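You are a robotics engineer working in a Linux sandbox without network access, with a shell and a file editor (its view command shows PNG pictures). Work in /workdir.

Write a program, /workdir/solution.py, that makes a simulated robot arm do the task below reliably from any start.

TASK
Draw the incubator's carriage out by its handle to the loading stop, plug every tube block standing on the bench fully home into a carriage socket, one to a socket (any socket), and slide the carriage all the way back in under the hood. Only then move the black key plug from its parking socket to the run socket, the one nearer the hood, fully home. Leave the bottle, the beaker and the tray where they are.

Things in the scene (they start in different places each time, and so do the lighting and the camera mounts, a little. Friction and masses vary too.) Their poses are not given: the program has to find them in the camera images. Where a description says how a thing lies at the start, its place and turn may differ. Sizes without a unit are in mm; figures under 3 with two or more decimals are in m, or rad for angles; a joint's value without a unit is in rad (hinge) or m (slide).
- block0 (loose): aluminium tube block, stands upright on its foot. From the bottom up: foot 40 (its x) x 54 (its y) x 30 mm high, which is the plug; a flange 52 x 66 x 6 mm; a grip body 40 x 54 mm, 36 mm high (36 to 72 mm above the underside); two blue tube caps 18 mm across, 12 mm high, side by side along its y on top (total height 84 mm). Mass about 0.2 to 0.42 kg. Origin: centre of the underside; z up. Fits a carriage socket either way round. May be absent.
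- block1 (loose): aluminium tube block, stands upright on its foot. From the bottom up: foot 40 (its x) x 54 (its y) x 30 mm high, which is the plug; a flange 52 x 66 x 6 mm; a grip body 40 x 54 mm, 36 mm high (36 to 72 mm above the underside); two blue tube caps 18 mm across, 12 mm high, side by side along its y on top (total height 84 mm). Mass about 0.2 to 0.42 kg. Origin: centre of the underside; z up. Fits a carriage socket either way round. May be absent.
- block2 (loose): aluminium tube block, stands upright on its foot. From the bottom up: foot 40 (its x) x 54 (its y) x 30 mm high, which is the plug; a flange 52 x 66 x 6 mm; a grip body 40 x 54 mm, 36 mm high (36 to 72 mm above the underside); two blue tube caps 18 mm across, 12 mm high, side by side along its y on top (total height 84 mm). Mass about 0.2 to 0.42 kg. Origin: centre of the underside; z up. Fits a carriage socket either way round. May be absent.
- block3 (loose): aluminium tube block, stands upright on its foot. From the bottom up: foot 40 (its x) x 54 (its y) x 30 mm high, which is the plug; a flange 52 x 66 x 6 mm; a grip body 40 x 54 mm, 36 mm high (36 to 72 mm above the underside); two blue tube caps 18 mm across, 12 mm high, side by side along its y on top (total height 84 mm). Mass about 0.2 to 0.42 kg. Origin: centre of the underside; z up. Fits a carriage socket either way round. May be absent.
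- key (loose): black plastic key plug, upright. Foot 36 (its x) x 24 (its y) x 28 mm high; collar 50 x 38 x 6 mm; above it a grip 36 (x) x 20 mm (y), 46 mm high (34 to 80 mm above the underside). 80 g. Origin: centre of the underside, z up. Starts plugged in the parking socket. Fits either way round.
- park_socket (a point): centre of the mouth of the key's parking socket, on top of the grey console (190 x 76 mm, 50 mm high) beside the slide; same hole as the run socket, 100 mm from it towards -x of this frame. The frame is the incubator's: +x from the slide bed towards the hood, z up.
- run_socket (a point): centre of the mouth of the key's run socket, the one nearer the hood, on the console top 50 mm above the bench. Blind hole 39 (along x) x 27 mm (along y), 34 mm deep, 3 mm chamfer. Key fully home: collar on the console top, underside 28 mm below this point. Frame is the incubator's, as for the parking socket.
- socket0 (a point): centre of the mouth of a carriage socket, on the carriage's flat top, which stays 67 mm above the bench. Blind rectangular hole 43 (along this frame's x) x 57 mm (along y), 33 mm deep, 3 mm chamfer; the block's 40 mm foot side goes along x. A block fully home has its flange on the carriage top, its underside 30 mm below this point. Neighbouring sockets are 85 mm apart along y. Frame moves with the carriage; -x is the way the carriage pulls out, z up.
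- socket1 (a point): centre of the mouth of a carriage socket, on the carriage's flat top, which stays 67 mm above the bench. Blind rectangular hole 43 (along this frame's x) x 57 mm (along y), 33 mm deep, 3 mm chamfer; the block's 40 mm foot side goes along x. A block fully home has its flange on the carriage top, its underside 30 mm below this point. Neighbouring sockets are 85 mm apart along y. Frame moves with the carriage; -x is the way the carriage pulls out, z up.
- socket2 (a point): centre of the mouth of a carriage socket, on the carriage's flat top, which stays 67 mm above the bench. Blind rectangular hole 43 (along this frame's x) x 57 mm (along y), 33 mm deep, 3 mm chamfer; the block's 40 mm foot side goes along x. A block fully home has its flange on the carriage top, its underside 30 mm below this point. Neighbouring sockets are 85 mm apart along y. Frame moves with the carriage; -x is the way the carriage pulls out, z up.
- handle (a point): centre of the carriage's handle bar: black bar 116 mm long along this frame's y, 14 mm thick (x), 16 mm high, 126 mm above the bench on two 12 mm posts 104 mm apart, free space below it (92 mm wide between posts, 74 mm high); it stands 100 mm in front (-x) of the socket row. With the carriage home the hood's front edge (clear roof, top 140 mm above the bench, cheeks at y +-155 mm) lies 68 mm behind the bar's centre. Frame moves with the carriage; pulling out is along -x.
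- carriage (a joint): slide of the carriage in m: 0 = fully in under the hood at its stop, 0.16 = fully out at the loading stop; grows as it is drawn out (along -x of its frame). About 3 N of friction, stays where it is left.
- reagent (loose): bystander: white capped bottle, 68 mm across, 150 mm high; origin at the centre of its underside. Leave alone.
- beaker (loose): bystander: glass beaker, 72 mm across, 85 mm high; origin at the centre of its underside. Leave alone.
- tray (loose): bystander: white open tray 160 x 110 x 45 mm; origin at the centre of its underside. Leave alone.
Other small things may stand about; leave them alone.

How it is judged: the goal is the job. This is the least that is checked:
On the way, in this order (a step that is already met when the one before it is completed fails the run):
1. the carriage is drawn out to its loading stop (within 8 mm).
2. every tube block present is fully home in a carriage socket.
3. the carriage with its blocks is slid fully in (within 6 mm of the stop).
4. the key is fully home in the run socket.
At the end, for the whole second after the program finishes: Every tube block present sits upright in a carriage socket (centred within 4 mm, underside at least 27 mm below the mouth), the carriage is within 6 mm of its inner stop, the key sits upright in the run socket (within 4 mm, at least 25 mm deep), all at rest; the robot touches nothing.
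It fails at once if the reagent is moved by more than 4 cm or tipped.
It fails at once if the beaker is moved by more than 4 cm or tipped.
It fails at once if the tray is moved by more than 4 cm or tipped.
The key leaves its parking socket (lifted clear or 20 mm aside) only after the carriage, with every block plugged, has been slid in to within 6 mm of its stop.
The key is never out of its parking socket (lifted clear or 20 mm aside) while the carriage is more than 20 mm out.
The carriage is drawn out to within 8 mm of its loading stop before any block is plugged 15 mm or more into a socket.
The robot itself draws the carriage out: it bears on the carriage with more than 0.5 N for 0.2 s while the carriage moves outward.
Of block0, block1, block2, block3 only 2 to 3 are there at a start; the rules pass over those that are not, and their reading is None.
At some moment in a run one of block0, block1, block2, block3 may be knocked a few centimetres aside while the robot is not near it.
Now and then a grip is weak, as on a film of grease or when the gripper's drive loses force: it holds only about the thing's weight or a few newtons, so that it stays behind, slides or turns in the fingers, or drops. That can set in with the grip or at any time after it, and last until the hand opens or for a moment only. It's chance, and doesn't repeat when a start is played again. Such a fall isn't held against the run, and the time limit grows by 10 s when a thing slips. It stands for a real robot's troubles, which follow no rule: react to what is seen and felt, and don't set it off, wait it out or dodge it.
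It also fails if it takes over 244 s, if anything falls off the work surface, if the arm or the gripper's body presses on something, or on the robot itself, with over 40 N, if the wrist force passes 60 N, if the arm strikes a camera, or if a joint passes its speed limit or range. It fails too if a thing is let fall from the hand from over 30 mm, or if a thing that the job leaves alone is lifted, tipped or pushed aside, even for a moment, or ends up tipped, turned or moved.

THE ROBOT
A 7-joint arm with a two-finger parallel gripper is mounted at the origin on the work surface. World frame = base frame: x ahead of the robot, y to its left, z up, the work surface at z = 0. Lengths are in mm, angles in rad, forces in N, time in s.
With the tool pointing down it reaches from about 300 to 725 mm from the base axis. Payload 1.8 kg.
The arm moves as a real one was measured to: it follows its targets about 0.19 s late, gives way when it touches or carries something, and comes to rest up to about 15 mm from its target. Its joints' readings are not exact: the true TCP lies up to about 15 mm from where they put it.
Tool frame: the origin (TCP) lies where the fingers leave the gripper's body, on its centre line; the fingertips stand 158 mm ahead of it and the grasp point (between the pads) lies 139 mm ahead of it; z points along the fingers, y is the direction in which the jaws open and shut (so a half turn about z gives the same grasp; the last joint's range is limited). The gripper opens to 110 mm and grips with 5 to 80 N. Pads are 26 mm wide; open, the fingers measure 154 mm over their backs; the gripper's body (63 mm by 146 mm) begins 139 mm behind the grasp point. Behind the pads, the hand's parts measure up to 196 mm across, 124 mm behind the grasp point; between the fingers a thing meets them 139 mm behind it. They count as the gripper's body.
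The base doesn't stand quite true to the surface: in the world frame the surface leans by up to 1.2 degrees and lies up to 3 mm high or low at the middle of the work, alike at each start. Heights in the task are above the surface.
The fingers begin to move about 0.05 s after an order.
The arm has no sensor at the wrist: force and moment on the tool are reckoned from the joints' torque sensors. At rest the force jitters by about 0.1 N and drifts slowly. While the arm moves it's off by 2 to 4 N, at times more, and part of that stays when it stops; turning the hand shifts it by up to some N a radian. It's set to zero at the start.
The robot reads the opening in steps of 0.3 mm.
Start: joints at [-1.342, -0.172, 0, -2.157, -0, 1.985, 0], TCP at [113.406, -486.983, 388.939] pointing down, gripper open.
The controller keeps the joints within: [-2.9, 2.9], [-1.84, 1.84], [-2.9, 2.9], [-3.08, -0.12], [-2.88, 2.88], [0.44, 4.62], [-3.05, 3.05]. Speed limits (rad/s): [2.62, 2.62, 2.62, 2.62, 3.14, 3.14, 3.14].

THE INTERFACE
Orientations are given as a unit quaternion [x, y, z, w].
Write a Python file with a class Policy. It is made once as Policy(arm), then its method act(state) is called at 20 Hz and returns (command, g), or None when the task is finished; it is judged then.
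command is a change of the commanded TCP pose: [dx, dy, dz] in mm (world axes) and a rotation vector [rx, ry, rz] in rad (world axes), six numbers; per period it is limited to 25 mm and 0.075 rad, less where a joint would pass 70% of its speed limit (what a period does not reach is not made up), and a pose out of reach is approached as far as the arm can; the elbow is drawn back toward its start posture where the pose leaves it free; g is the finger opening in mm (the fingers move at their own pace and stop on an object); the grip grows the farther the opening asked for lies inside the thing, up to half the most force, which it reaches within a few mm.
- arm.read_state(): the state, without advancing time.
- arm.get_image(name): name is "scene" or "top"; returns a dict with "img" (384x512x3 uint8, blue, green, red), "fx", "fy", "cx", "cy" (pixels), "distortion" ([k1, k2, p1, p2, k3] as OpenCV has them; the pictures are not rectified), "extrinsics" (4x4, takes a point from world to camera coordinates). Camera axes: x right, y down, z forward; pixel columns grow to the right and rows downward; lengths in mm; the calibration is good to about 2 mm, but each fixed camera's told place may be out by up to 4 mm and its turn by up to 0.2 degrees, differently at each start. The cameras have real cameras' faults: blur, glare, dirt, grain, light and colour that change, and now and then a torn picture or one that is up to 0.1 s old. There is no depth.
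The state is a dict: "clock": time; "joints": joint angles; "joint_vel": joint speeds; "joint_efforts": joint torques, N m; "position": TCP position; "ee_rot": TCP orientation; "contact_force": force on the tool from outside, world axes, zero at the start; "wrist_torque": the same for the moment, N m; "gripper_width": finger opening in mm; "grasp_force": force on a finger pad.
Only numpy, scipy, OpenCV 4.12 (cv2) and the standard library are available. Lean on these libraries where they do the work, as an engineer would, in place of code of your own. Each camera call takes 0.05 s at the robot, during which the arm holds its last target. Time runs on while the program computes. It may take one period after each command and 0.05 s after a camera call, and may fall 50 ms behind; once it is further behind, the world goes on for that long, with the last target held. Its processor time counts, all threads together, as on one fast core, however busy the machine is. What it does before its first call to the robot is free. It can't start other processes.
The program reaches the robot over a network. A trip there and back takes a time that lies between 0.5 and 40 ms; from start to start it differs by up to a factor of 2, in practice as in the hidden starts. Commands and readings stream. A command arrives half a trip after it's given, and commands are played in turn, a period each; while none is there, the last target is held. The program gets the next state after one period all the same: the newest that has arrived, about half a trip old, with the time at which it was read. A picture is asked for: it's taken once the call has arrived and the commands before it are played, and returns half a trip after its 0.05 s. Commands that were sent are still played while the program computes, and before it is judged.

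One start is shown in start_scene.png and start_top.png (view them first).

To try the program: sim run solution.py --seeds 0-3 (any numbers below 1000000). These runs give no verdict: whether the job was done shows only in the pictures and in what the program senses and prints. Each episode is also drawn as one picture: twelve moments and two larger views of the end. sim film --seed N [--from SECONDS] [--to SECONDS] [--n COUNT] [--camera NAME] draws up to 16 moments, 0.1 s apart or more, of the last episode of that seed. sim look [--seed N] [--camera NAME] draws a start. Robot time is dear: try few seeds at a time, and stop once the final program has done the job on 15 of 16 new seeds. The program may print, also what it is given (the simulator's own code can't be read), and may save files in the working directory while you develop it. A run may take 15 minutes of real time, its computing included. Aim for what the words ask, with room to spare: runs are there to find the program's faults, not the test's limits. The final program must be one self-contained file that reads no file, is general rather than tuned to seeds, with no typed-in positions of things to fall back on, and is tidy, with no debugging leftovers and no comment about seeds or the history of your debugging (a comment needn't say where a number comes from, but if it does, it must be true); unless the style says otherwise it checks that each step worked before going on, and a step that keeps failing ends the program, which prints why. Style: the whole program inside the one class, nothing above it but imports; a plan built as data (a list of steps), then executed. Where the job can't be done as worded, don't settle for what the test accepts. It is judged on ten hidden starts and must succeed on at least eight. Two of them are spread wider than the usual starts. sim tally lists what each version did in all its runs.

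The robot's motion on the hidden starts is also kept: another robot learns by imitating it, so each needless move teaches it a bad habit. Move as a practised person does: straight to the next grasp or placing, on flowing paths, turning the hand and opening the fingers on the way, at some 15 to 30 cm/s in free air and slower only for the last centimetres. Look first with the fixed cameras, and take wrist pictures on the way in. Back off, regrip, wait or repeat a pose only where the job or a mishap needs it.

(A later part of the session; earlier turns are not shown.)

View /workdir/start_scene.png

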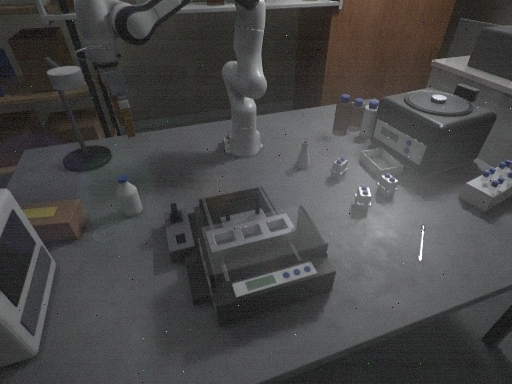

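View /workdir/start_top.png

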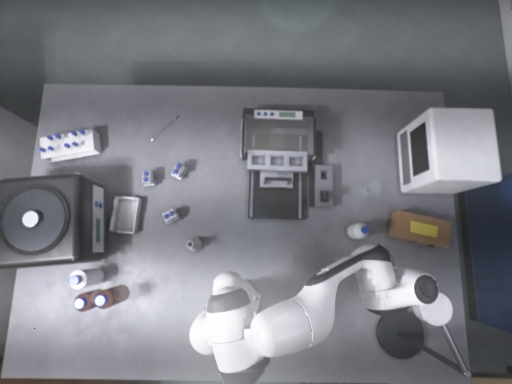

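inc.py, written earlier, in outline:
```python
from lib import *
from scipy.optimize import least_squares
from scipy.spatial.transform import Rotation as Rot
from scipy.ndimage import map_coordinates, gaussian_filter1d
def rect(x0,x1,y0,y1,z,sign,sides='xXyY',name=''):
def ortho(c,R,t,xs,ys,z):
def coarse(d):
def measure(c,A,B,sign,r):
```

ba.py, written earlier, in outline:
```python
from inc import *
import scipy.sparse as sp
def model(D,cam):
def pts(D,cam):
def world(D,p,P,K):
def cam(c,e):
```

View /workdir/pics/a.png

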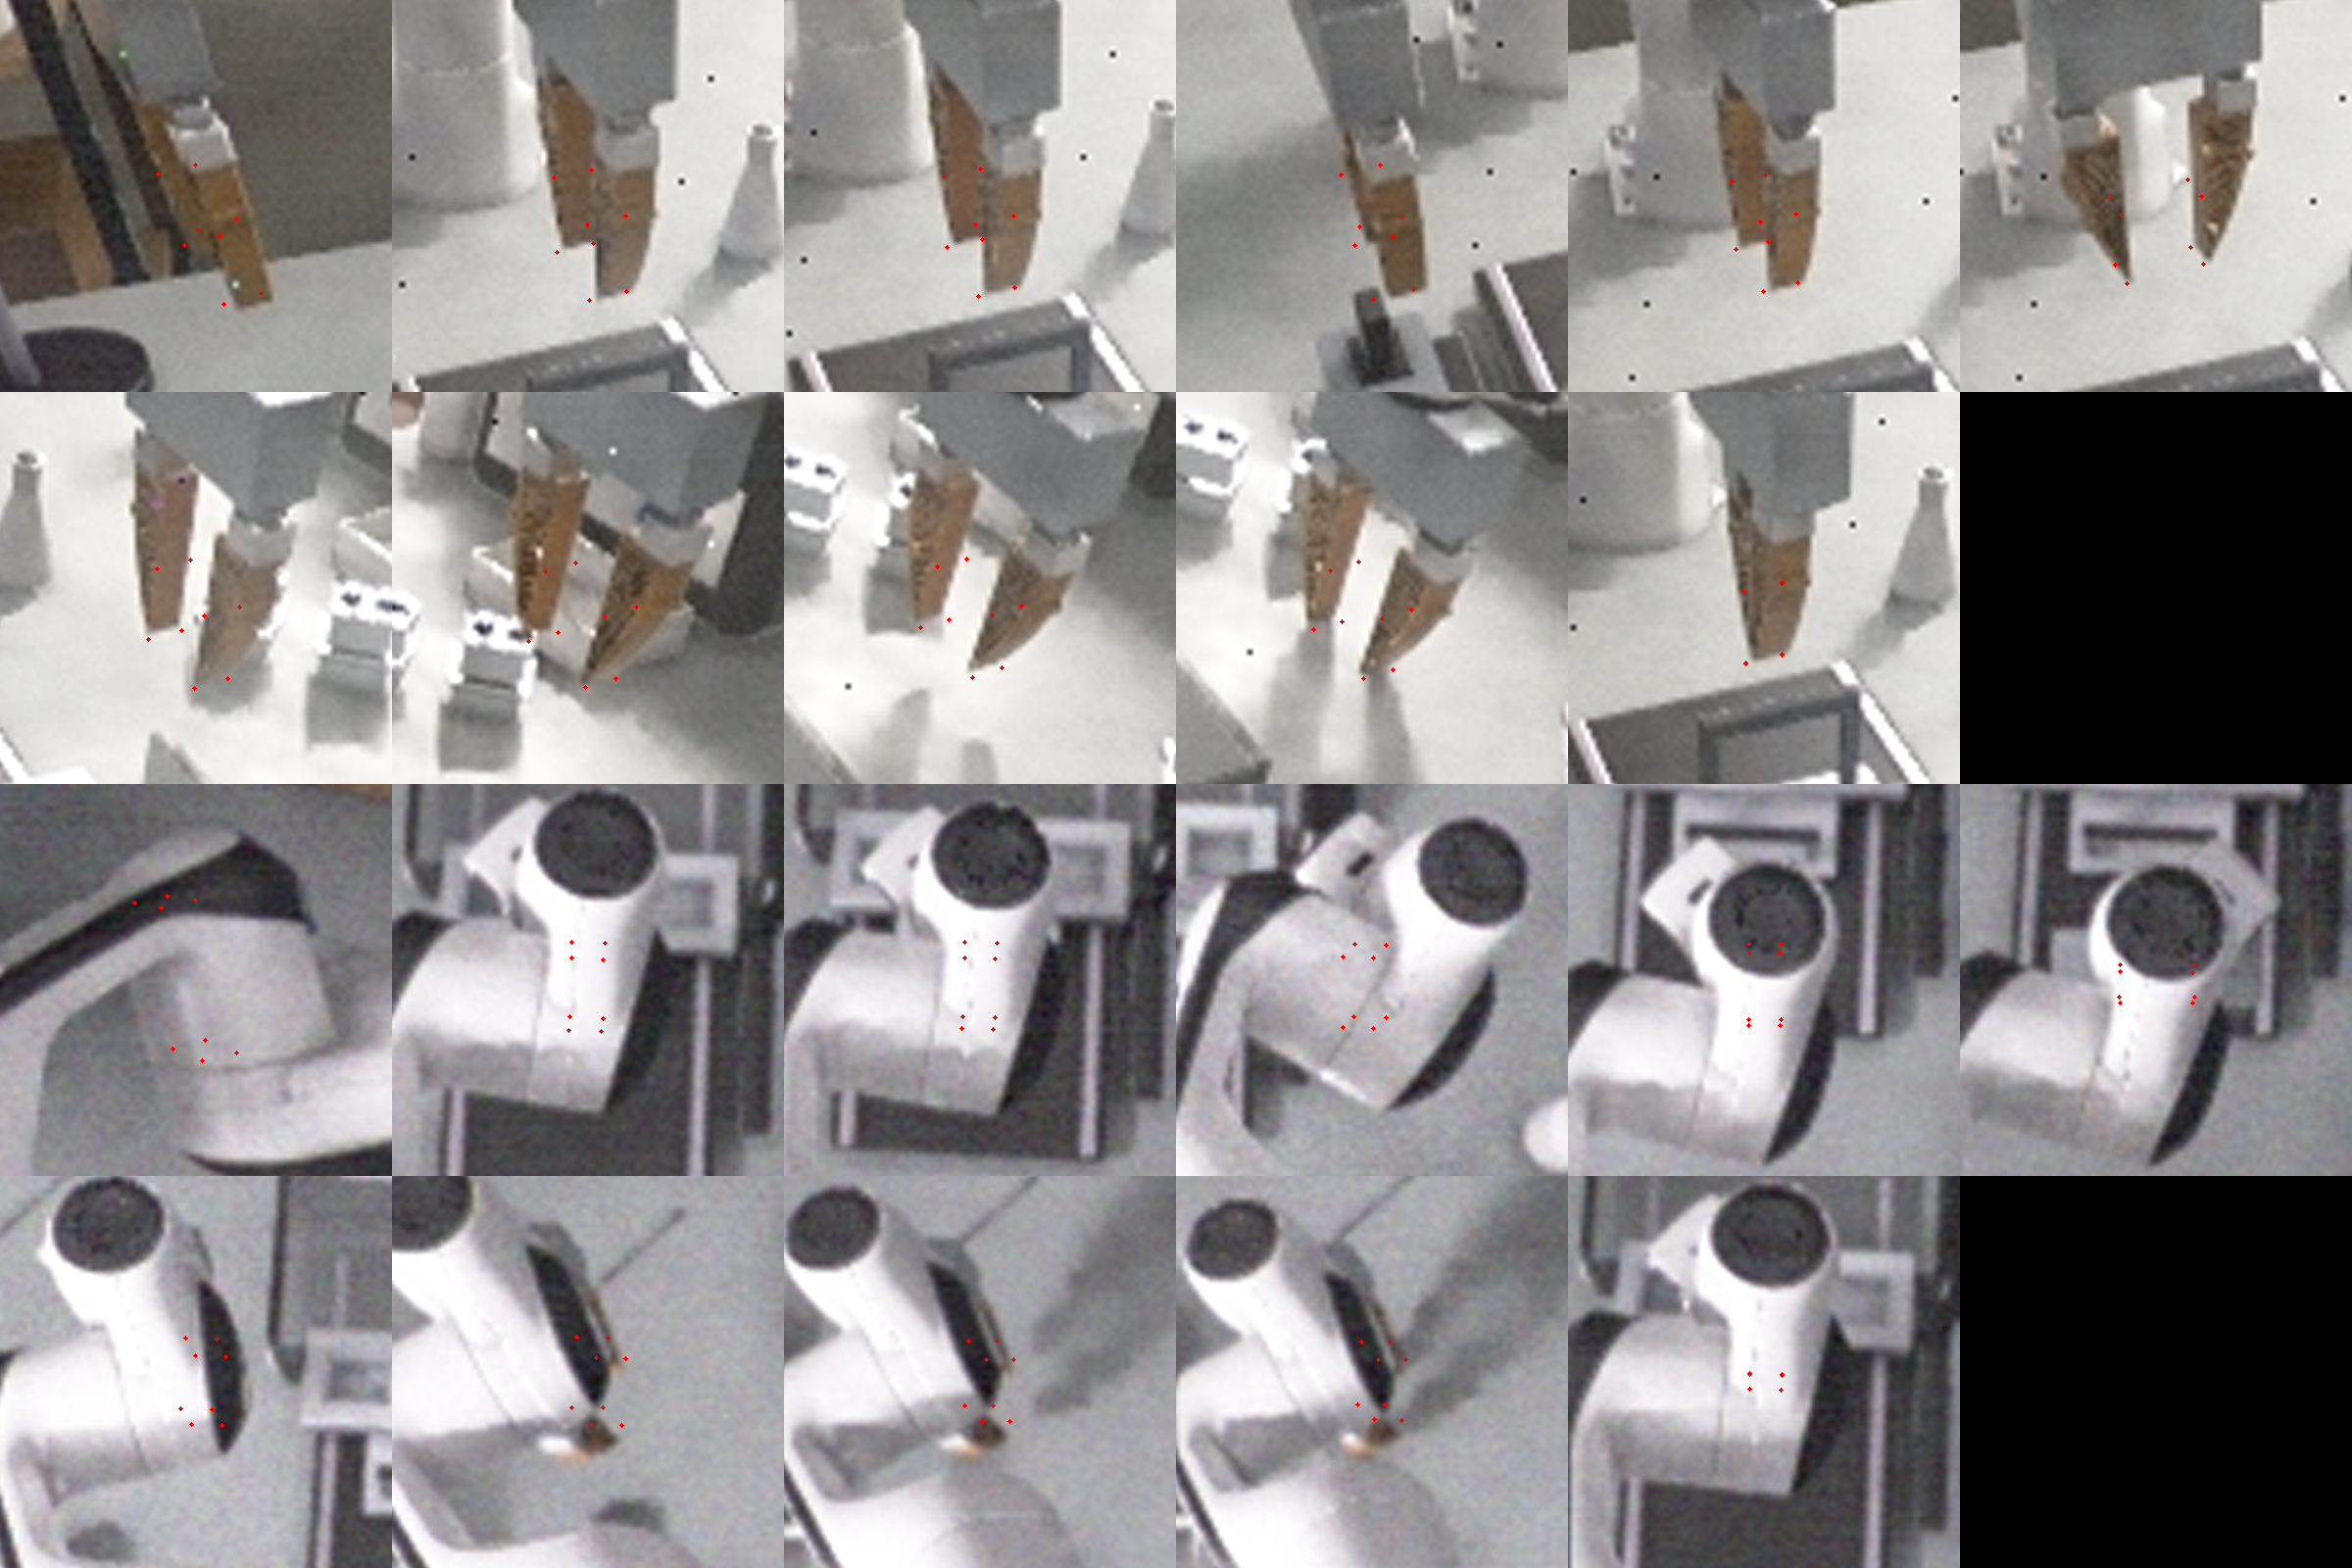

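```bash
cd /workdir; cat > b1.py <<'E'
from inc import *
import ba
D,P=pickle.load(open('ba.pkl','rb'))
def surf(x,y):return D['c']+D['a']/1000*(x-500)+D['b']/1000*y
def blue(img):
    im=img.astype(np.float32)+8
    b=(im[...,0]-.5*(im[...,1]+im[...,2]))/(im[...,0]+30)
    bg=cv2.medianBlur(np.clip(b*200+128,0,255).astype(np.uint8),21).astype(np.float32)
    return b-(bg-128)/200
if __name__=='__main__':
  T=[]
  for k in range(16):
    d=load(k);cs=[ba.cam(d[n],P[k,4+6*i:10+6*i]) for i,n in enumerate(ba.cams)]
    xs=np.arange(100,800,3.);ys=np.arange(-300,750,3.);X,Y=np.meshgrid(xs,ys,indexing='ij');G=np.stack([X,Y,surf(X,Y)+80],-1)
    O=[]
    for c in cs:
        uv=proj(c,G).astype(np.float32);O.append(cv2.GaussianBlur(cv2.remap(blue(c['img']),uv[...,0],uv[...,1],1),(0,0),2))
    S=np.sqrt(np.clip(O[0],0,1)*np.clip(O[1],0,1))+.3*(O[0]+O[1]);S=cv2.GaussianBlur(S,(0,0),3);o=[]
    S[(np.hypot(X,Y)>780)]=0
    for j in range(5):
        i=np.unravel_index(S.argmax(),S.shape);o.append('(%d %d %.2f|%.2f %.2f)'%(X[i],Y[i],S[i],O[0][i],O[1][i]))
        if j<3:
            t=[]
            for c in cs:
                u=proj(c,G[i]-[0,0,30])-18;t.append(crop(c,u[0],u[1],36,36,4))
            T.append(np.vstack(t))
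        S[np.hypot(X-X[i],Y-Y[i])<45]=0
    print(k,*o)
  cv2.imwrite('pics/a.png',np.vstack([np.hstack(T[i:i+12]) for i in range(0,48,12)]))
E
python3 b1.py
```

View /workdir/pics/a.png

```text
0 (499 372 0.29|0.24 0.22) (397 231 0.27|0.28 0.16) (379 618 0.25|0.22 0.24) (628 276 0.24|0.22 0.16) (313 687 0.09|0.23 0.01)
1 (562 297 0.18|0.17 0.14) (571 189 0.17|0.15 0.18) (391 324 0.15|0.18 0.10) (379 621 0.15|0.16 0.12) (325 675 0.06|0.20 0.00)
2 (619 162 0.25|0.20 0.24) (430 399 0.22|0.21 0.15) (376 621 0.18|0.21 0.14) (307 690 0.05|0.13 0.01) (100 504 0.04|0.08 0.01)
3 (445 177 0.22|0.24 0.14) (601 264 0.22|0.23 0.14) (376 615 0.15|0.18 0.13) (313 678 0.05|0.20 -0.00) (583 -3 0.02|0.02 0.02)
4 (565 207 0.23|0.24 0.16) (601 363 0.20|0.16 0.18) (373 618 0.16|0.18 0.13) (316 672 0.05|0.22 -0.00) (604 408 0.03|0.02 0.01)
5 (460 405 0.20|0.30 0.08) (376 621 0.19|0.20 0.15) (595 309 0.10|0.26 0.05) (316 687 0.06|0.23 0.00) (589 354 0.04|0.10 0.01)
6 (373 618 0.14|0.13 0.13) (370 255 0.11|0.05 0.21) (466 396 0.11|0.02 0.23) (322 678 0.04|0.14 0.00) (778 -24 0.04|0.08 0.01)
7 (598 186 0.23|0.20 0.17) (601 369 0.19|0.13 0.21) (376 618 0.18|0.15 0.18) (556 369 0.05|0.02 0.02) (313 690 0.05|0.13 0.00)
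8 (379 618 0.21|0.24 0.16) (532 249 0.20|0.17 0.16) (448 150 0.19|0.13 0.17) (448 402 0.16|0.17 0.12) (319 678 0.07|0.23 0.00)
9 (481 162 0.23|0.29 0.10) (556 255 0.17|0.28 0.09) (376 621 0.15|0.20 0.09) (571 435 0.09|0.23 0.01) (319 690 0.06|0.17 0.00)
10 (598 87 0.23|0.18 0.19) (472 288 0.21|0.22 0.14) (619 285 0.21|0.13 0.21) (376 621 0.20|0.20 0.17) (319 675 0.05|0.20 0.00)
11 (382 327 0.14|0.27 0.03) (496 339 0.14|0.26 0.04) (373 615 0.12|0.21 0.05) (322 669 0.06|0.24 0.00) (100 501 0.02|0.07 0.00)
12 (430 207 0.23|0.25 0.12) (361 306 0.21|0.24 0.13) (373 621 0.17|0.23 0.11) (583 327 0.14|0.30 0.05) (319 678 0.10|0.26 0.02)
13 (349 390 0.27|0.26 0.16) (604 210 0.22|0.29 0.12) (523 84 0.22|0.18 0.17) (379 621 0.21|0.17 0.22) (325 675 0.09|0.23 0.01)
14 (610 222 0.25|0.29 0.14) (505 285 0.25|0.30 0.13) (370 621 0.19|0.23 0.12) (310 690 0.07|0.23 0.00) (511 240 0.05|0.02 0.02)
15 (415 309 0.26|0.23 0.19) (508 255 0.23|0.29 0.15) (376 621 0.21|0.19 0.19) (313 690 0.08|0.22 0.01) (535 219 0.05|0.05 0.01)
```

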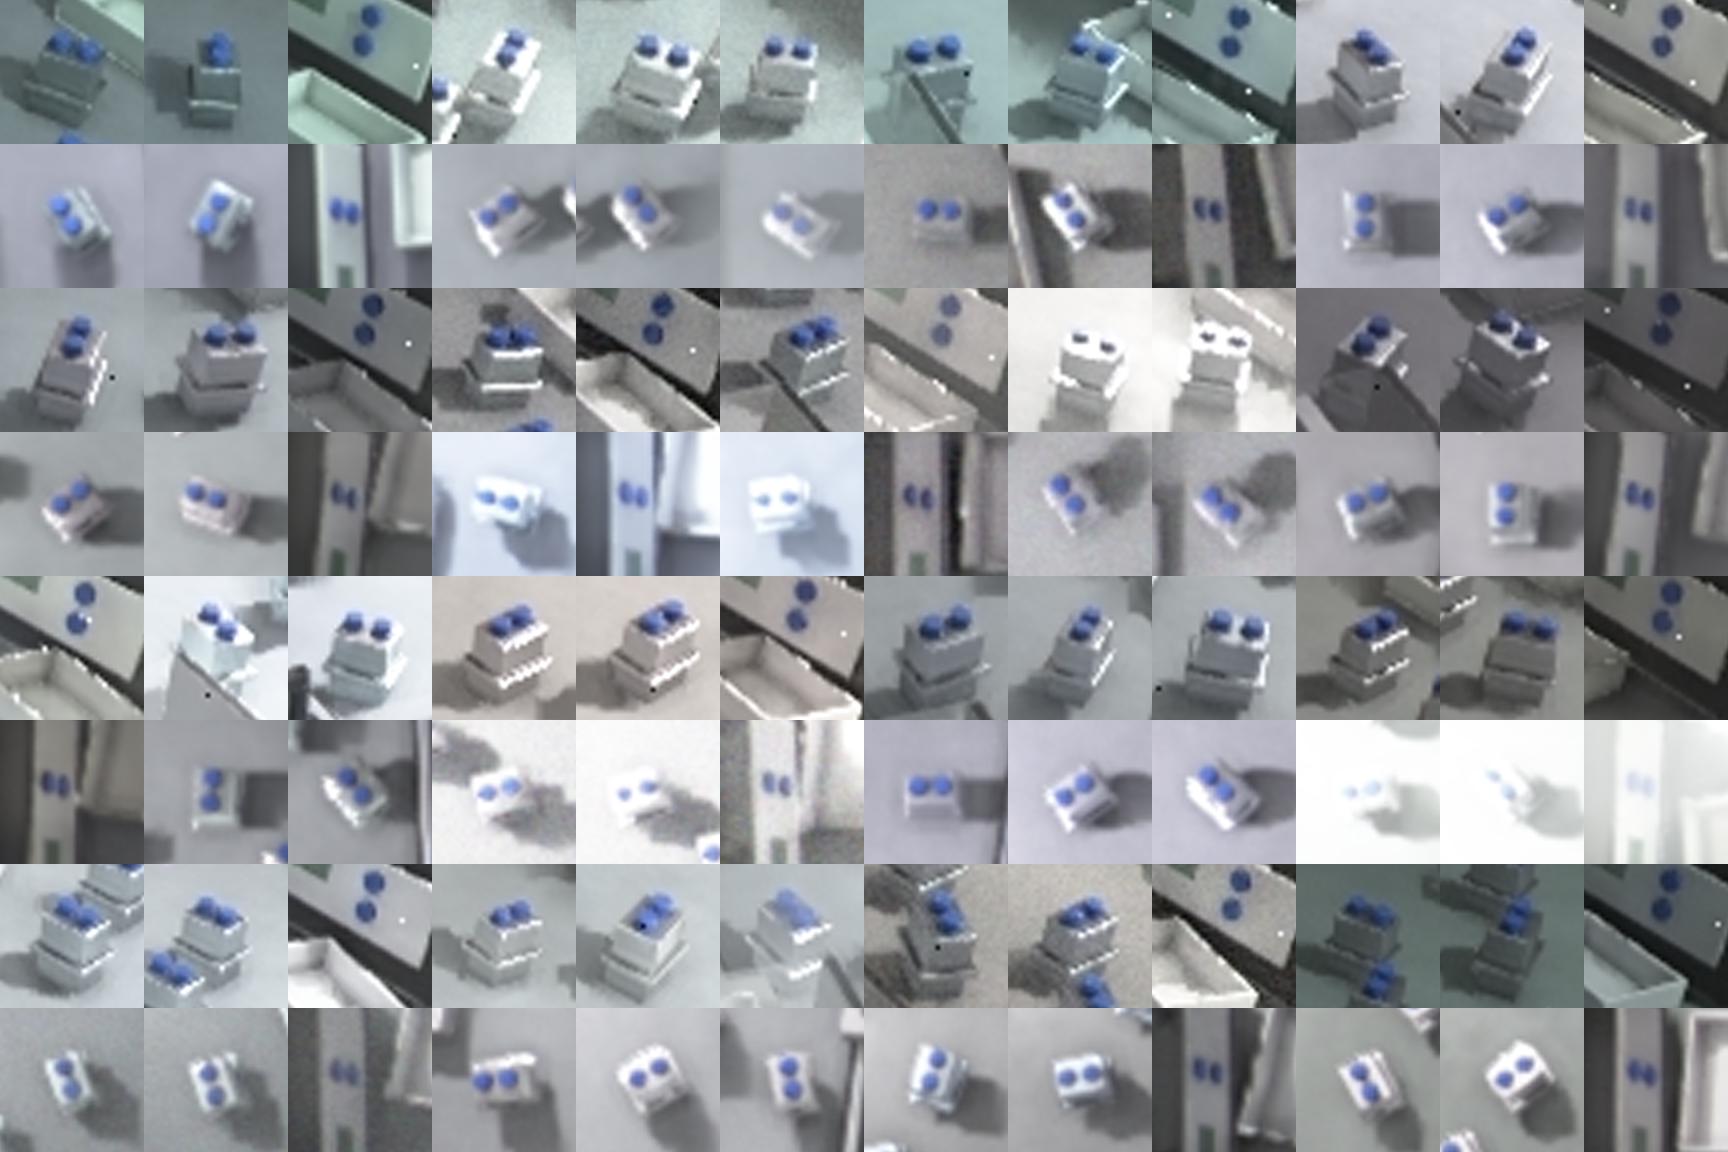

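```bash
cd /workdir; cat > fk.py <<'E'
from inc import *
DH=[(0,333,0),(0,0,-90),(0,316,90),(82.5,0,90),(-82.5,384,-90),(0,0,90),(88,0,90)]
def fk(q):
    T=np.eye(4);ax=[];o=[]
    for (a,d,al),t in zip(DH,q):
        al=np.radians(al);ca,sa,c,s=np.cos(al),np.sin(al),np.cos(t),np.sin(t)
        T=T@np.array([[c,-s,0,a],[s*ca,c*ca,-sa,-d*sa],[s*sa,c*sa,ca,d*ca],[0,0,0,1]]);ax.append(T[:3,2]);o.append(T[:3,3])
    return T,np.array(ax),np.array(o)
if __name__=='__main__':
  np.set_printoptions(suppress=True,linewidth=200,precision=3)
  log,pics=pickle.load(open(glob.glob('data/e1_*')[0],'rb'))
  for st,_ in pics:
    T=fk(st['joints'])[0];print(st['joints'],T[:3,:3].T@(st['position']-T[:3,3]),Rot.from_matrix(T[:3,:3].T@Rot.from_quat(st['ee_rot']).as_matrix()).as_rotvec())
  L=[]
  for st,im in [pics[i] for i in(1,3,5,6,7,10)]:
    c=dict(im['scene'][0]);c['img']=np.median([x['img'] for x in im['scene']],0)
    R=Rot.from_quat(st['ee_rot']).as_matrix();u=proj(c,st['position']+R[:,2]*100).round()-30;a=crop(c,u[0],u[1],60,60,6)
    i=c['img'];c['img']=np.dstack([128+(i[...,2]-i[...,0])*2]*3);L.append(np.vstack([a,crop(c,u[0],u[1],60,60,6)]))
  cv2.imwrite('pics/a.png',np.hstack(L))
E
python3 fk.py
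```

View /workdir/pics/a.png

```text
[-1.342 -0.17   0.    -2.156 -0.     1.985 -0.   ] [ -0.   -0.  190.5] [ 0. -0. -0.]
[-0.272 -0.21   0.14  -2.278  0.045  2.059 -1.709] [  0.    0.  190.5] [-0.  0. -0.]
[-0.225 -0.233  0.089 -2.383  0.039  2.128 -1.713] [  0.    0.  190.5] [-0.  0.  0.]
[-0.411 -0.048 -0.109 -2.236 -0.001  2.177 -2.073] [  0.    0.  190.5] [-0.  0.  0.]
[-0.263 -0.536  0.088 -2.709  0.049  2.171 -1.796] [  0.    0.  190.5] [-0.  0. -0.]
[-0.371 -0.548  0.196 -2.711  0.135  2.167 -0.286] [  0.   -0.  190.5] [ 0.  0. -0.]
[ 0.127  0.124  0.138 -2.028 -0.009  2.161 -1.282] [  0.   -0.  190.5] [ 0.  0. -0.]
[ 0.414  0.442  0.103 -1.568 -0.041  2.017 -1.053] [  0.    0.  190.5] [0. 0. 0.]
[ 0.455  0.586  0.054 -1.634 -0.041  2.203 -1.053] [  0.   -0.  190.5] [0. 0. 0.]
[ 0.483  0.635  0.022 -1.65  -0.027  2.274 -1.053] [  0.    0.  190.5] [0. 0. 0.]
[ 0.034 -0.145 -0.152 -2.288 -0.022  2.123 -1.657] [  0.   -0.  190.5] [-0.  0. -0.]
```

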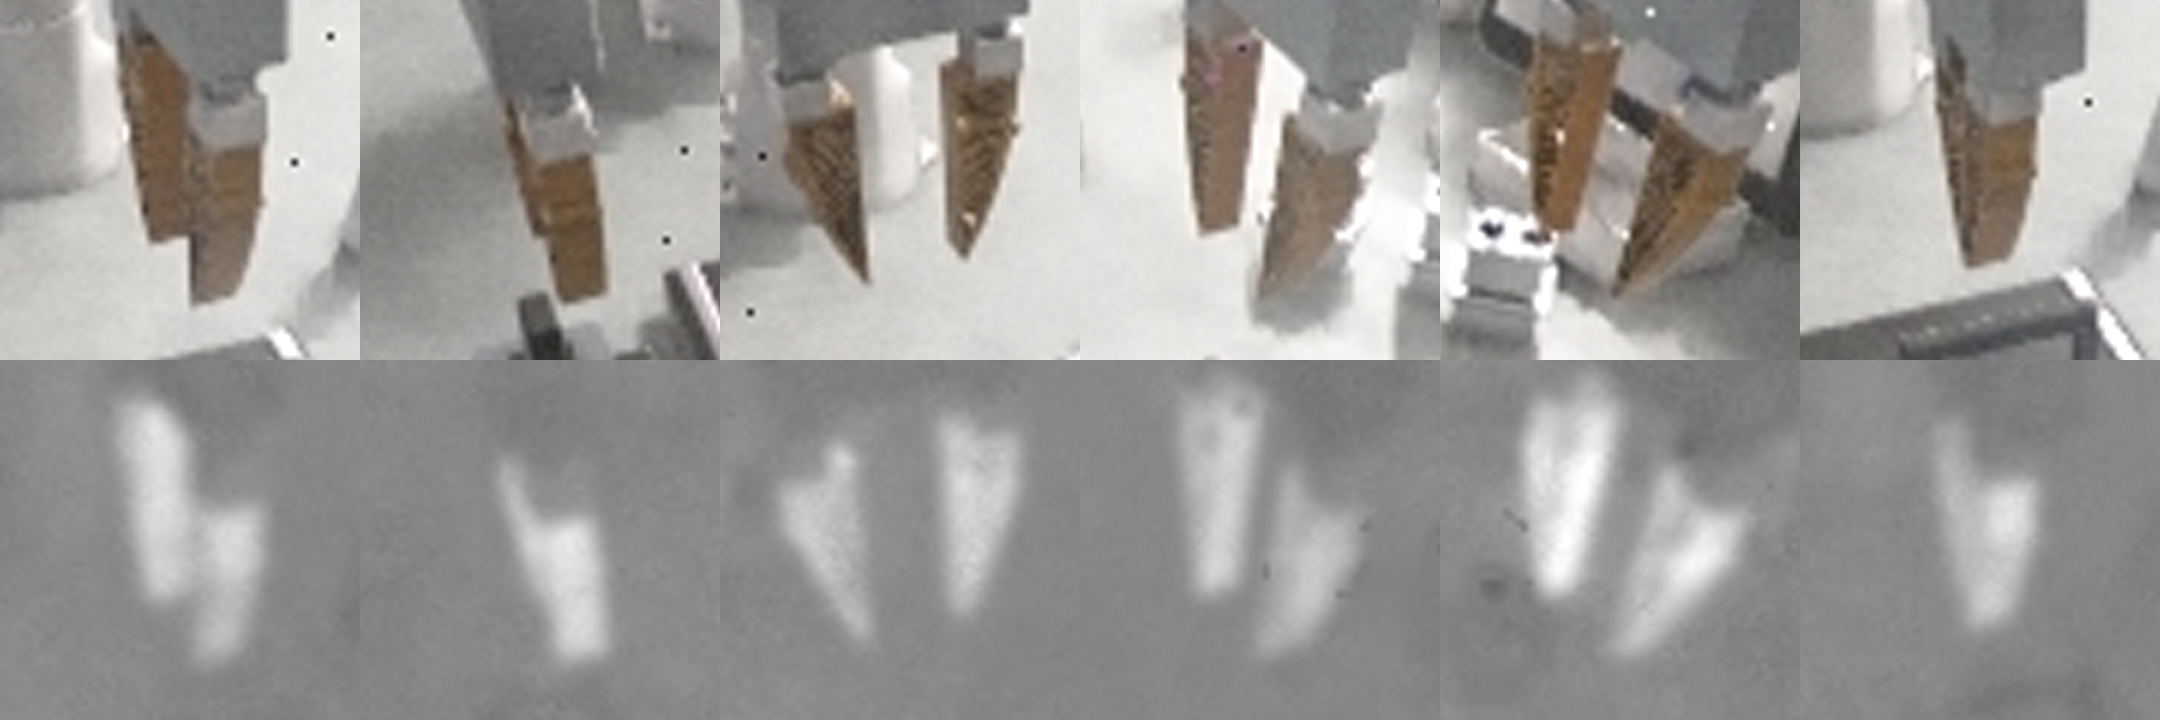

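```bash
cd /workdir; cat > fing.py <<'E'
from fk import *
import ba
np.set_printoptions(suppress=True,linewidth=200,precision=2)
D,P=pickle.load(open('ba.pkl','rb'))
log,pics=pickle.load(open(glob.glob('data/e1_*')[0],'rb'))
def verts(g,w):
    a0,a1,t0,t1,tip,y0=g
    return np.array([[[sx*a,s*(w/2+y0+t),z] for sx in(-1,1) for a,t,z in((a0,0,tip),(a0,t0,tip),(a1,0,90),(a1,t1,90))] for s in(-1,1)])
def pose(st,dq):
    T=fk(st['joints']+dq)[0];return T[:3,:3],T[:3,3]+190.5*T[:3,2]
def outline(c,V,R,t):
    H=[proj(c,v@R.T+t).astype(np.float32) for v in V];o=[]
    for f,h in enumerate(H):
        ix=cv2.convexHull(h,returnPoints=False).ravel();other=cv2.convexHull(H[1-f])
        for i,j in zip(ix,np.roll(ix,-1)):
            if V[f][i,2]==90==V[f][j,2]:continue
            l=np.linalg.norm(h[i]-h[j]);n=int(l/3)
            for k in range(n):
                a,b=(1+(l-2)*np.array([k,k+1])/n)/l;m=h[i]+(h[j]-h[i])*(a+b)/2
                if cv2.pointPolygonTest(other,tuple(map(float,m)),True)<-1.5:o.append((f,i,j,a,b))
    return np.array(o)
def seg(V,o):
    f,i,j=o[:,:3].astype(int).T;return V[f,i]+(V[f,j]-V[f,i])*o[:,3:4],V[f,i]+(V[f,j]-V[f,i])*o[:,4:5]
obs=[]
for st,im in pics[1:]:
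    c=ba.cam(dict(im['scene'][0]),P[6,4:10]);c['img']=np.median([x['img'] for x in im['scene']],0).astype(np.float32);c['gray']=cv2.cvtColor(c['img'],cv2.COLOR_BGR2GRAY);obs.append((st,c))
x=np.r_[11,13,2,28,158,0,np.zeros(7)];x0=x.copy()
for r in(3,2.5,2,1.5,1.5):
    M=[]
    for st,c in obs:
        R,t=pose(st,x[6:]/1000);V=verts(x[:6],st['gripper_width']);o=outline(c,V,R,t);A,B=seg(V,o)
        M.append((o,*measure(c,A@R.T+t,B@R.T+t,np.zeros(len(A)),r)))
    def res(x,raw=0):
        out=[]
        for (st,c),(o,q,n,w) in zip(obs,M):
            R,t=pose(st,x[6:]/1000);A,B=seg(verts(x[:6],st['gripper_width']),o);out.append(((proj(c,(A+B)/2@R.T+t)-q)*n).sum(1)*np.minimum(w/10,1)/.3)
        return out if raw else np.r_[np.concatenate(out),(x-x0)/np.r_[5,5,5,10,2,2,[6]*7]]
    s=least_squares(res,x,loss='soft_l1');x=s.x;print(x,s.cost)
L=[]
for (st,c),e,(o,q,n,w) in zip(obs,res(x,1),M):
    R,t=pose(st,x[6:]/1000);R0,t0=pose(st,0);print(t+158*R[:,2]-t0-158*R0[:,2],np.median(abs(e))*.3, np.linalg.lstsq(n,np.clip(e*.3,-.6,.6))[0])
    u=proj(c,t+R[:,2]*120).round()-25;a=crop(c,u[0],u[1],50,50,8);A,B=seg(verts(x[:6],st['gripper_width']),o)
    for p1,p2 in zip(proj(c,A@R.T+t),proj(c,B@R.T+t)):cv2.line(a,tuple(((p1-u)*8).astype(int)),tuple(((p2-u)*8).astype(int)),(0,255,0))
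    L.append(a)
cv2.imwrite('pics/a.png',np.vstack([np.hstack(L[:5]),np.hstack(L[5:])]))
E
python3 fing.py
```

View /workdir/pics/a.png

```text
[ 12.98  12.39   2.25  32.63 158.02   0.48   1.96  -1.31   4.62  -5.93   7.01 -14.11  -5.76] 105.90549089662854
[ 13.38  11.67   1.27  34.41 158.95   0.47   2.8   -3.3    5.48  -7.42   4.89 -14.19  -1.89] 117.29018759073406
[ 13.2   11.72   1.56  34.25 158.74   0.4    2.88  -2.25   5.3   -6.64   4.57 -14.61  -1.66] 97.770500992902
[ 13.14  11.73   1.76  34.   158.41   0.38   1.9   -1.53   5.47  -6.06   5.58 -14.52  -4.77] 65.6510926752804
[ 13.14  11.54   1.87  34.31 158.39   0.29   2.    -1.7    5.24  -6.08   5.54 -14.48  -5.7 ] 64.74422316404494
[-7.02  5.69 -3.22] 0.14552228408075538 [-0.02 -0.11]
[-7.17  5.45 -3.08] 0.10217982418915225 [-0.07 -0.01]
[-4.34  8.23 -2.98] 0.16618111760654372 [ 0.11 -0.08]
[-7.11  4.51 -3.41] 0.08465292825551225 [ 0.05 -0.03]
[-7.04  4.69 -3.53] 0.08520244172194051 [ 0.   -0.26]
[-8.92  3.36 -3.01] 0.0922014578855946 [-0.05  0.25]
[-9.63  2.13 -2.82] 0.15753538462600167 [ 0.06 -0.03]
[-9.84  1.9  -2.55] 0.12517927342376467 [-0.04  0.21]
[-9.89  1.82 -2.56] 0.1705520262870289 [-0.04  0.01]
[-7.19  5.62 -2.94] 0.09155836928651775 [-0.01 -0.53]
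```

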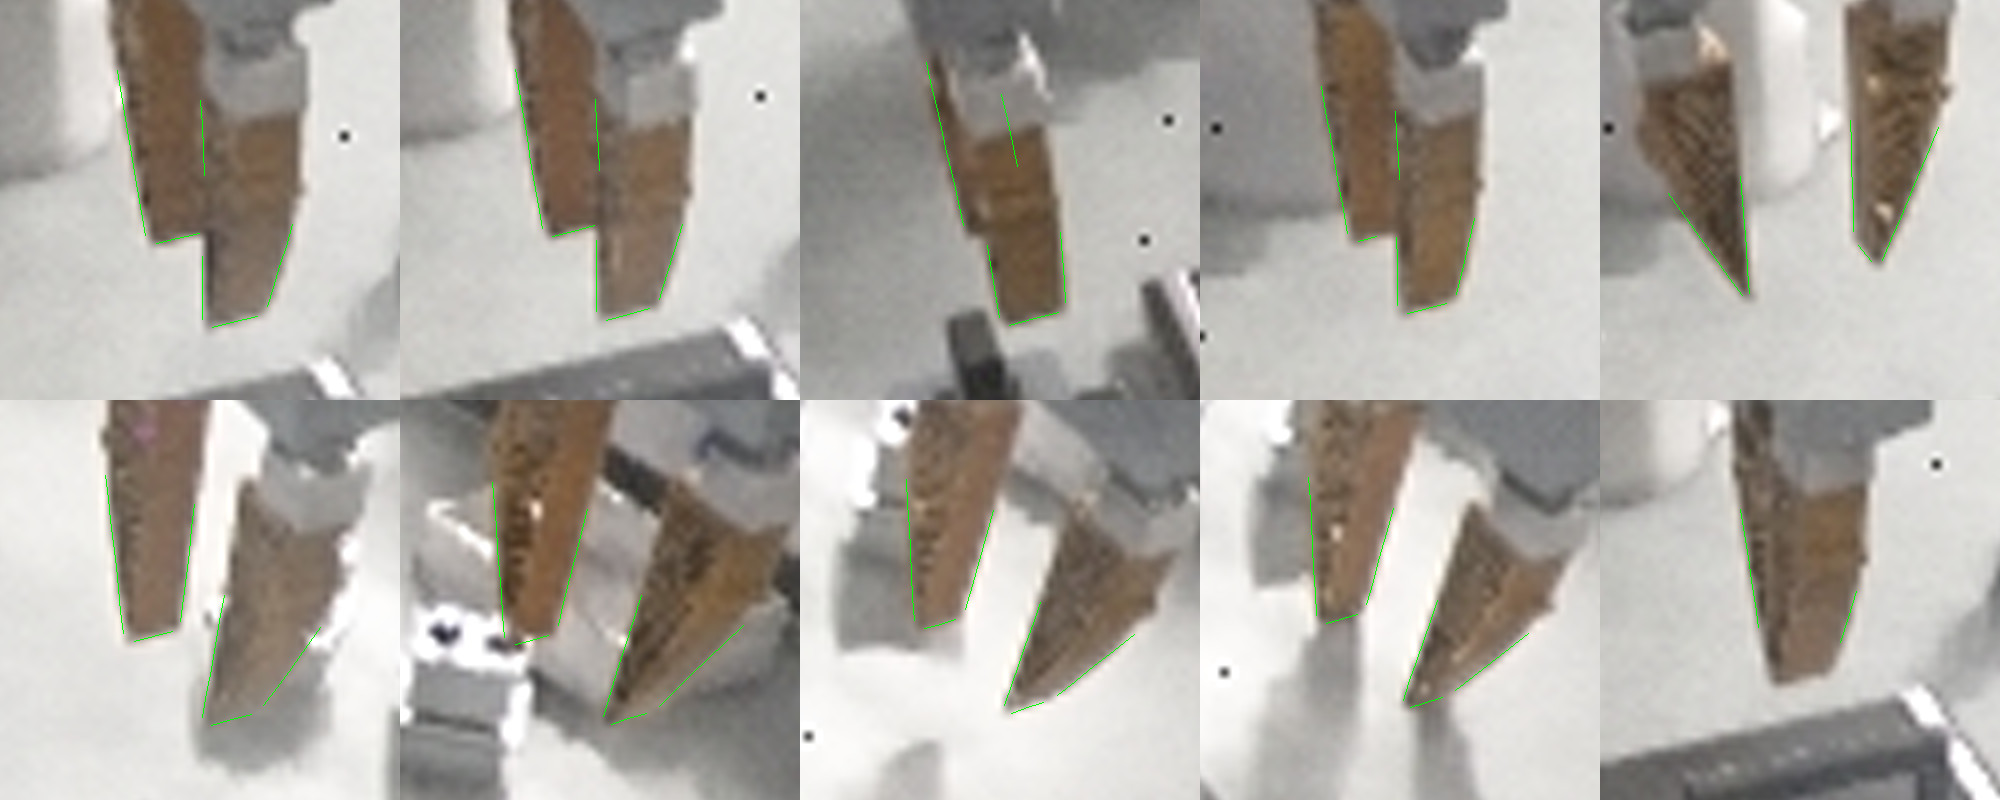

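```bash
cd /workdir; cat > b2.py <<'E'
from b1 import *
from scipy.special import expit
np.set_printoptions(suppress=True,linewidth=200,precision=2)
def fit(cs,x,y,sp=13,free=False):
    W=[]
    for c in cs:
        ctr=np.array([x,y,surf(x,y)+78]);u=proj(c,ctr).round().astype(int);U,V=np.meshgrid(np.arange(-10,11)+u[0],np.arange(-10,11)+u[1])
        r=9*c['fx']/(c['extrinsics']@np.r_[ctr,1])[2];W.append((c,U.ravel(),V.ravel(),c['blue'][V,U].ravel(),r))
    def ev(p,corr=False):
        ctr=np.array([p[0],p[1],surf(p[0],p[1])+78+(p[4] if free else 0)]);e=np.array([-np.sin(p[2]),np.cos(p[2]),0])*(p[3] if free else sp);o=[]
        for c,U,V,b,r in W:
            uv=proj(c,[ctr+e,ctr-e]);a=expit((r-np.hypot(U-uv[:,:1],V-uv[:,1:]))/.6);m=a[0]+a[1]-a[0]*a[1];m=m-m.mean();b=b-b.mean();amp=max(m@b/(m@m),0)
            o.append((m@b/np.sqrt((m@m)*(b@b)),amp) if corr else b-amp*m)
        return np.array(o).ravel()
    p=min(([x,y,a]+([sp,0] if free else []) for a in np.arange(8)*np.pi/8),key=lambda p:(ev(p)**2).sum())
    s=least_squares(ev,p,x_scale=[1,1,.05]+([1,1] if free else []));return s.x,ev(s.x,True)
FR=[]
for k in range(16):
    d=load(k);cs=[ba.cam(d[n],P[k,4+6*i:10+6*i]) for i,n in enumerate(ba.cams)]
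    xs=np.arange(100,800,3.);ys=np.arange(-300,750,3.);X,Y=np.meshgrid(xs,ys,indexing='ij');G=np.stack([X,Y,surf(X,Y)+80],-1)
    O=[]
    for c in cs:
        c['blue']=blue(c['img']);uv=proj(c,G).astype(np.float32);O.append(cv2.GaussianBlur(cv2.remap(c['blue'],uv[...,0],uv[...,1],1),(0,0),2))
    S=np.sqrt(np.clip(O[0],0,1)*np.clip(O[1],0,1))+.3*(O[0]+O[1]);S=cv2.GaussianBlur(S,(0,0),3);o=[]
    S[(np.hypot(X,Y)>780)]=0
    for j in range(5):
        i=np.unravel_index(S.argmax(),S.shape)
        if S[i]>.04:
            p,q=fit(cs,X[i],Y[i]);a,qa=fit(cs[:1],X[i],Y[i]);b,qb=fit(cs[1:],X[i],Y[i]);f,_=fit(cs,X[i],Y[i],free=True)
            dd=a-b;dd[2]=np.degrees((dd[2]+np.pi/2)%np.pi-np.pi/2);print(k,'%.2f'%S[i],p,q,'diff',dd,'sp,dz',f[3:])
        S[np.hypot(X-X[i],Y-Y[i])<45]=0
E
python3 b2.py
```

```text
0 0.29 [494.76 371.34   2.11] [0.94 0.36 0.98 0.38] diff [ 0.75 -0.7  -3.84] sp,dz [12.74 -0.66]
0 0.27 [397.26 230.08   1.03] [0.97 0.36 0.99 0.35] diff [ 1.96 -0.66 -0.08] sp,dz [12.85 -1.34]
0 0.25 [382.37 622.73   2.73] [0.31 0.13 0.88 0.33] diff [-20.02   6.55  63.27] sp,dz [ 7.74 10.72]
0 0.24 [628.78 277.23   2.13] [0.95 0.36 0.97 0.31] diff [-0.13  0.32  0.12] sp,dz [13.12  0.21]
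0 0.09 [321.95 676.11   0.76] [0.71 0.3  0.09 0.01] diff [ 24.07 -19.86 -57.45] sp,dz [ 10.51 -17.96]
1 0.18 [561.95 297.84   0.65] [0.95 0.23 0.98 0.32] diff [-2.63  2.01  0.47] sp,dz [13.18  2.04]
1 0.17 [577.71 195.1    2.25] [0.95 0.22 0.98 0.33] diff [-3.02  1.55 -0.36] sp,dz [13.33  2.48]
1 0.15 [384.95 318.04   2.54] [0.98 0.28 0.97 0.18] diff [-1.32  0.19  0.27] sp,dz [13.21  0.84]
1 0.15 [383.66 626.15   2.74] [0.3  0.09 0.87 0.18] diff [-16.78   2.77  62.66] sp,dz [7.15 9.11]
1 0.06 [326.96 673.55   0.81] [ 0.7   0.21 -0.01  0.  ] diff [ 16.93   1.23 -42.15] sp,dz [ 7.29 -3.05]
2 0.25 [618.7  155.69  -0.15] [0.98 0.31 0.98 0.39] diff [-0.89  0.9  -1.85] sp,dz [13.24  0.83]
2 0.22 [434.47 403.87   2.1 ] [0.95 0.33 0.95 0.29] diff [-0.59  2.23 -3.65] sp,dz [13.67  1.11]
2 0.18 [369.14 626.67   0.89] [0.63 0.2  0.51 0.12] diff [-16.4    4.28  65.69] sp,dz [4.91 7.66]
2 0.05 [323.05 676.09   0.81] [ 0.71  0.25 -0.19  0.  ] diff [ 40.93 -12.22  70.27] sp,dz [   37.62 -3766.34]
2 0.04 [110.7  504.42   0.79] [0.54 0.18 0.   0.  ] diff [ 14.61  -6.55 -14.59] sp,dz [ 23.16 -11.34]
3 0.22 [442.37 178.34   1.59] [0.98 0.31 0.99 0.31] diff [ 0.85  1.38 -1.07] sp,dz [13.06  0.1 ]
3 0.22 [600.99 265.04   0.61] [0.98 0.3  0.98 0.33] diff [-0.51  1.24  1.98] sp,dz [12.76  0.48]
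3 0.15 [366.81 622.37   0.85] [0.59 0.18 0.41 0.09] diff [-19.28   7.59  57.06] sp,dz [6.22 8.57]
3 0.05 [322.51 670.69   0.78] [ 0.73  0.25 -0.08  0.  ] diff [31.01 -1.7  23.29] sp,dz [  7.3  -22.75]
4 0.23 [566.58 205.97   0.76] [0.98 0.31 0.99 0.36] diff [-0.7   1.05  1.04] sp,dz [13.1   0.55]
4 0.20 [602.22 369.78   2.88] [0.96 0.26 0.98 0.32] diff [-2.48  2.17 -1.35] sp,dz [13.43  2.14]
4 0.16 [363.47 624.02   0.93] [0.6  0.18 0.49 0.1 ] diff [-17.33   5.82  64.18] sp,dz [5.78 8.06]
4 0.05 [318.21 671.72   0.82] [ 0.72  0.23 -0.13  0.  ] diff [ 2.21 -0.28 46.8 ] sp,dz [  14.39 -829.  ]
5 0.20 [459.74 404.52   2.91] [0.93 0.41 0.75 0.19] diff [-0.13  2.78  4.42] sp,dz [11.82  0.71]
5 0.19 [367.93 625.15   0.94] [0.59 0.22 0.44 0.12] diff [-25.23  10.81  58.97] sp,dz [ 6.68 12.37]
5 0.10 [594.42 323.39   0.12] [0.97 0.39 0.27 0.05] diff [1.07 4.26 1.92] sp,dz [12.34  0.55]
5 0.06 [322.39 675.65   0.73] [ 0.71  0.29 -0.19  0.  ] diff [-11.74 -26.7  -55.63] sp,dz [  7.53 -22.4 ]
5 0.04 [594.47 323.94   0.14] [0.97 0.4  0.26 0.04] diff [  3.57 -24.72   2.4 ] sp,dz [  2.81 519.24]
6 0.14 [377.38 624.29   2.81] [0.31 0.07 0.8  0.2 ] diff [-17.55   2.99  63.02] sp,dz [8.98 8.93]
6 0.11 [377.52 263.9    2.24] [0.82 0.05 0.98 0.37] diff [-18.07  -6.33 -74.  ] sp,dz [13.47 -0.  ]
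6 0.11 [461.76 391.75   2.43] [0.73 0.04 0.98 0.4 ] diff [ 2.29 -1.92  3.46] sp,dz [12.75 -1.75]
6 0.04 [320.21 672.29   0.82] [ 0.71  0.16 -0.15  0.  ] diff [-7.27 -9.29 29.02] sp,dz [  16.53 -848.08]
6 0.04 [774.11 -19.41   1.19] [ 0.59  0.08 -0.02  0.  ] diff [-18.67   9.51 -12.52] sp,dz [-0.   18.46]
7 0.23 [597.84 184.54   0.5 ] [0.99 0.27 0.99 0.37] diff [-0.21  0.21 -1.06] sp,dz [13.21  0.18]
7 0.19 [592.6  369.21   1.69] [0.95 0.2  0.99 0.36] diff [-1.93  2.42  2.41] sp,dz [14.1   1.84]
7 0.18 [378.8  624.62   2.73] [0.35 0.09 0.9  0.25] diff [-14.85   2.66  66.52] sp,dz [7.9  7.09]
7 0.05 [591.92 369.02   1.68] [0.95 0.2  0.99 0.35] diff [-1.58  2.34  1.03] sp,dz [14.02  1.71]
7 0.05 [322.44 675.51   0.75] [ 0.72  0.19 -0.08  0.  ] diff [ -6.89 -30.86 -50.7 ] sp,dz [  9.11 -24.53]
8 0.21 [371.56 622.71   0.97] [0.65 0.25 0.5  0.14] diff [-14.15  -1.39  65.68] sp,dz [5.23 6.56]
8 0.20 [528.59 248.87   1.53] [0.94 0.26 0.99 0.34] diff [ 0.82 -2.1  -1.35] sp,dz [13.45 -1.08]
8 0.19 [450.77 153.56   2.3 ] [0.97 0.25 0.99 0.35] diff [-0.65  0.07  3.35] sp,dz [13.31  0.42]
8 0.16 [451.07 400.84   0.95] [0.89 0.21 0.96 0.29] diff [-2.83  0.87 -0.3 ] sp,dz [13.19  2.09]
8 0.07 [326.15 671.03   0.82] [ 0.66  0.27 -0.06  0.  ] diff [ 25.85 -26.58 -55.66] sp,dz [  7.64 -21.81]
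9 0.23 [479.25 166.14   0.28] [0.97 0.39 0.9  0.22] diff [-0.19  3.79  3.6 ] sp,dz [12.2  0.6]
9 0.17 [551.53 266.59   0.28] [0.98 0.37 0.76 0.13] diff [-1.16  5.1   0.96] sp,dz [12.92  2.02]
9 0.15 [358.32 634.53   0.73] [ 0.66  0.24 -0.01  0.  ] diff [-24.56  10.1   52.48] sp,dz [ 6.52 13.12]
9 0.09 [571.03 446.45  -0.38] [0.98 0.33 0.26 0.01] diff [-2.12  8.56 -1.13] sp,dz [12.67  4.24]
9 0.06 [318.49 678.5    0.79] [ 0.7   0.27 -0.26  0.  ] diff [-10.65 -13.29  74.63] sp,dz [   43.59 -2533.21]
10 0.23 [598.53  92.37   0.06] [0.98 0.28 0.99 0.36] diff [-0.49  0.68 -0.65] sp,dz [13.24  0.5 ]
10 0.21 [470.53 288.89   0.66] [0.98 0.28 0.96 0.31] diff [ 0.53  1.67 -1.08] sp,dz [12.9  -0.46]
10 0.21 [621.84 288.63   2.39] [0.97 0.26 0.96 0.37] diff [-1.51  1.18 -0.16] sp,dz [13.15  1.36]
10 0.20 [378.7  626.7   -0.24] [0.37 0.12 0.88 0.23] diff [-14.95   3.27  58.47] sp,dz [7.26 7.52]
10 0.05 [324.64 673.89   0.78] [ 0.69  0.22 -0.09  0.  ] diff [ 5.64 -1.11 44.62] sp,dz [  21.21 -871.43]
11 0.14 [382.57 330.7    0.29] [0.97 0.39 0.82 0.06] diff [2.04 3.9  3.32] sp,dz [13.14 -0.55]
11 0.14 [490.22 341.43   0.8 ] [0.61 0.22 0.28 0.02] diff [-8.59 -4.05 88.96] sp,dz [13.01  0.86]
11 0.12 [360.88 624.13   0.78] [0.64 0.23 0.36 0.03] diff [-18.56   5.5   64.22] sp,dz [5.99 7.94]
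11 0.06 [320.9 667.4   0.8] [ 0.7   0.27 -0.12  0.  ] diff [-1.1  -1.6  45.82] sp,dz [  19.47 -873.21]
12 0.23 [429.14 208.35   1.9 ] [0.96 0.36 0.98 0.25] diff [ 0.49  1.41 -2.21] sp,dz [12.35  0.17]
12 0.21 [355.11 304.43   1.85] [0.97 0.34 0.96 0.23] diff [ 2.73 -0.13 -3.16] sp,dz [12.63 -1.57]
12 0.17 [364.54 627.05   0.85] [0.63 0.24 0.45 0.08] diff [-16.59   5.44  64.87] sp,dz [3.89 7.55]
12 0.14 [589.49 326.95   1.15] [0.98 0.39 0.67 0.09] diff [ 0.09  3.66 -0.93] sp,dz [12.17  1.31]
12 0.10 [320.4  675.05   0.81] [0.69 0.27 0.03 0.  ] diff [  8.35  -0.61 -60.78] sp,dz [ 5.93 -1.06]
13 0.27 [347.59 391.94   0.15] [0.97 0.36 0.99 0.37] diff [ 1.64 -0.39  2.88] sp,dz [13.07 -1.15]
13 0.22 [605.79 206.99   0.55] [0.96 0.38 0.94 0.26] diff [-0.06  2.75 -0.6 ] sp,dz [12.71  0.46]
13 0.22 [519.96  84.34   1.74] [0.96 0.24 0.99 0.35] diff [-1.11  1.28 -2.51] sp,dz [12.64  1.1 ]
13 0.21 [382.17 625.31   2.75] [0.28 0.09 0.86 0.29] diff [-21.25   8.08  62.07] sp,dz [ 7.6  11.61]
13 0.09 [324.8  674.18   0.79] [0.7  0.24 0.16 0.01] diff [-11.93 -10.25  73.6 ] sp,dz [8.4  0.62]
14 0.25 [613.49 222.39   1.28] [0.97 0.38 0.9  0.28] diff [-1.68  3.88 -2.39] sp,dz [13.07  2.56]
14 0.25 [504.72 281.34   0.22] [0.97 0.37 0.95 0.27] diff [-0.83  1.72  1.08] sp,dz [13.   0.8]
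14 0.19 [362.07 628.44   0.82] [0.63 0.25 0.37 0.09] diff [-20.25   8.04  58.94] sp,dz [ 6.72 10.92]
14 0.07 [314.18 680.62   0.8 ] [ 0.69  0.29 -0.15  0.  ] diff [ 0.41 -7.31 54.33] sp,dz [  16.86 -821.34]
14 0.05 [504.14 280.2    0.3 ] [0.97 0.35 0.93 0.28] diff [ 3.57 23.84 54.64] sp,dz [12.15  0.73]
15 0.26 [409.55 307.57   2.1 ] [0.95 0.35 0.98 0.35] diff [ 0.76  2.37 -6.04] sp,dz [12.99  0.36]
15 0.23 [512.68 249.94   0.71] [0.97 0.38 0.92 0.25] diff [0.64 3.21 2.63] sp,dz [13.5   0.06]
15 0.21 [380.74 624.49   2.74] [0.29 0.1  0.88 0.28] diff [-19.36   8.39  64.55] sp,dz [ 7.41 10.42]
15 0.08 [318.51 681.96   0.78] [0.73 0.26 0.24 0.01] diff [-10.71 -18.96 -56.92] sp,dz [ 8.64 -9.63]
15 0.05 [512.7  250.05   0.7 ] [0.98 0.37 0.93 0.26] diff [-8.67 26.17 36.01] sp,dz [13.56 -0.11]
/workdir/b2.py:12: RuntimeWarning: divide by zero encountered in scalar divide
  uv=proj(c,[ctr+e,ctr-e]);a=expit((r-np.hypot(U-uv[:,:1],V-uv[:,1:]))/.6);m=a[0]+a[1]-a[0]*a[1];m=m-m.mean();b=b-b.mean();amp=max(m@b/(m@m),0)
/workdir/b2.py:12: RuntimeWarning: invalid value encountered in scalar divide
  uv=proj(c,[ctr+e,ctr-e]);a=expit((r-np.hypot(U-uv[:,:1],V-uv[:,1:]))/.6);m=a[0]+a[1]-a[0]*a[1];m=m-m.mean();b=b-b.mean();amp=max(m@b/(m@m),0)
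/workdir/b2.py:13: RuntimeWarning: divide by zero encountered in scalar divide
  o.append((m@b/np.sqrt((m@m)*(b@b)),amp) if corr else b-amp*m)
```

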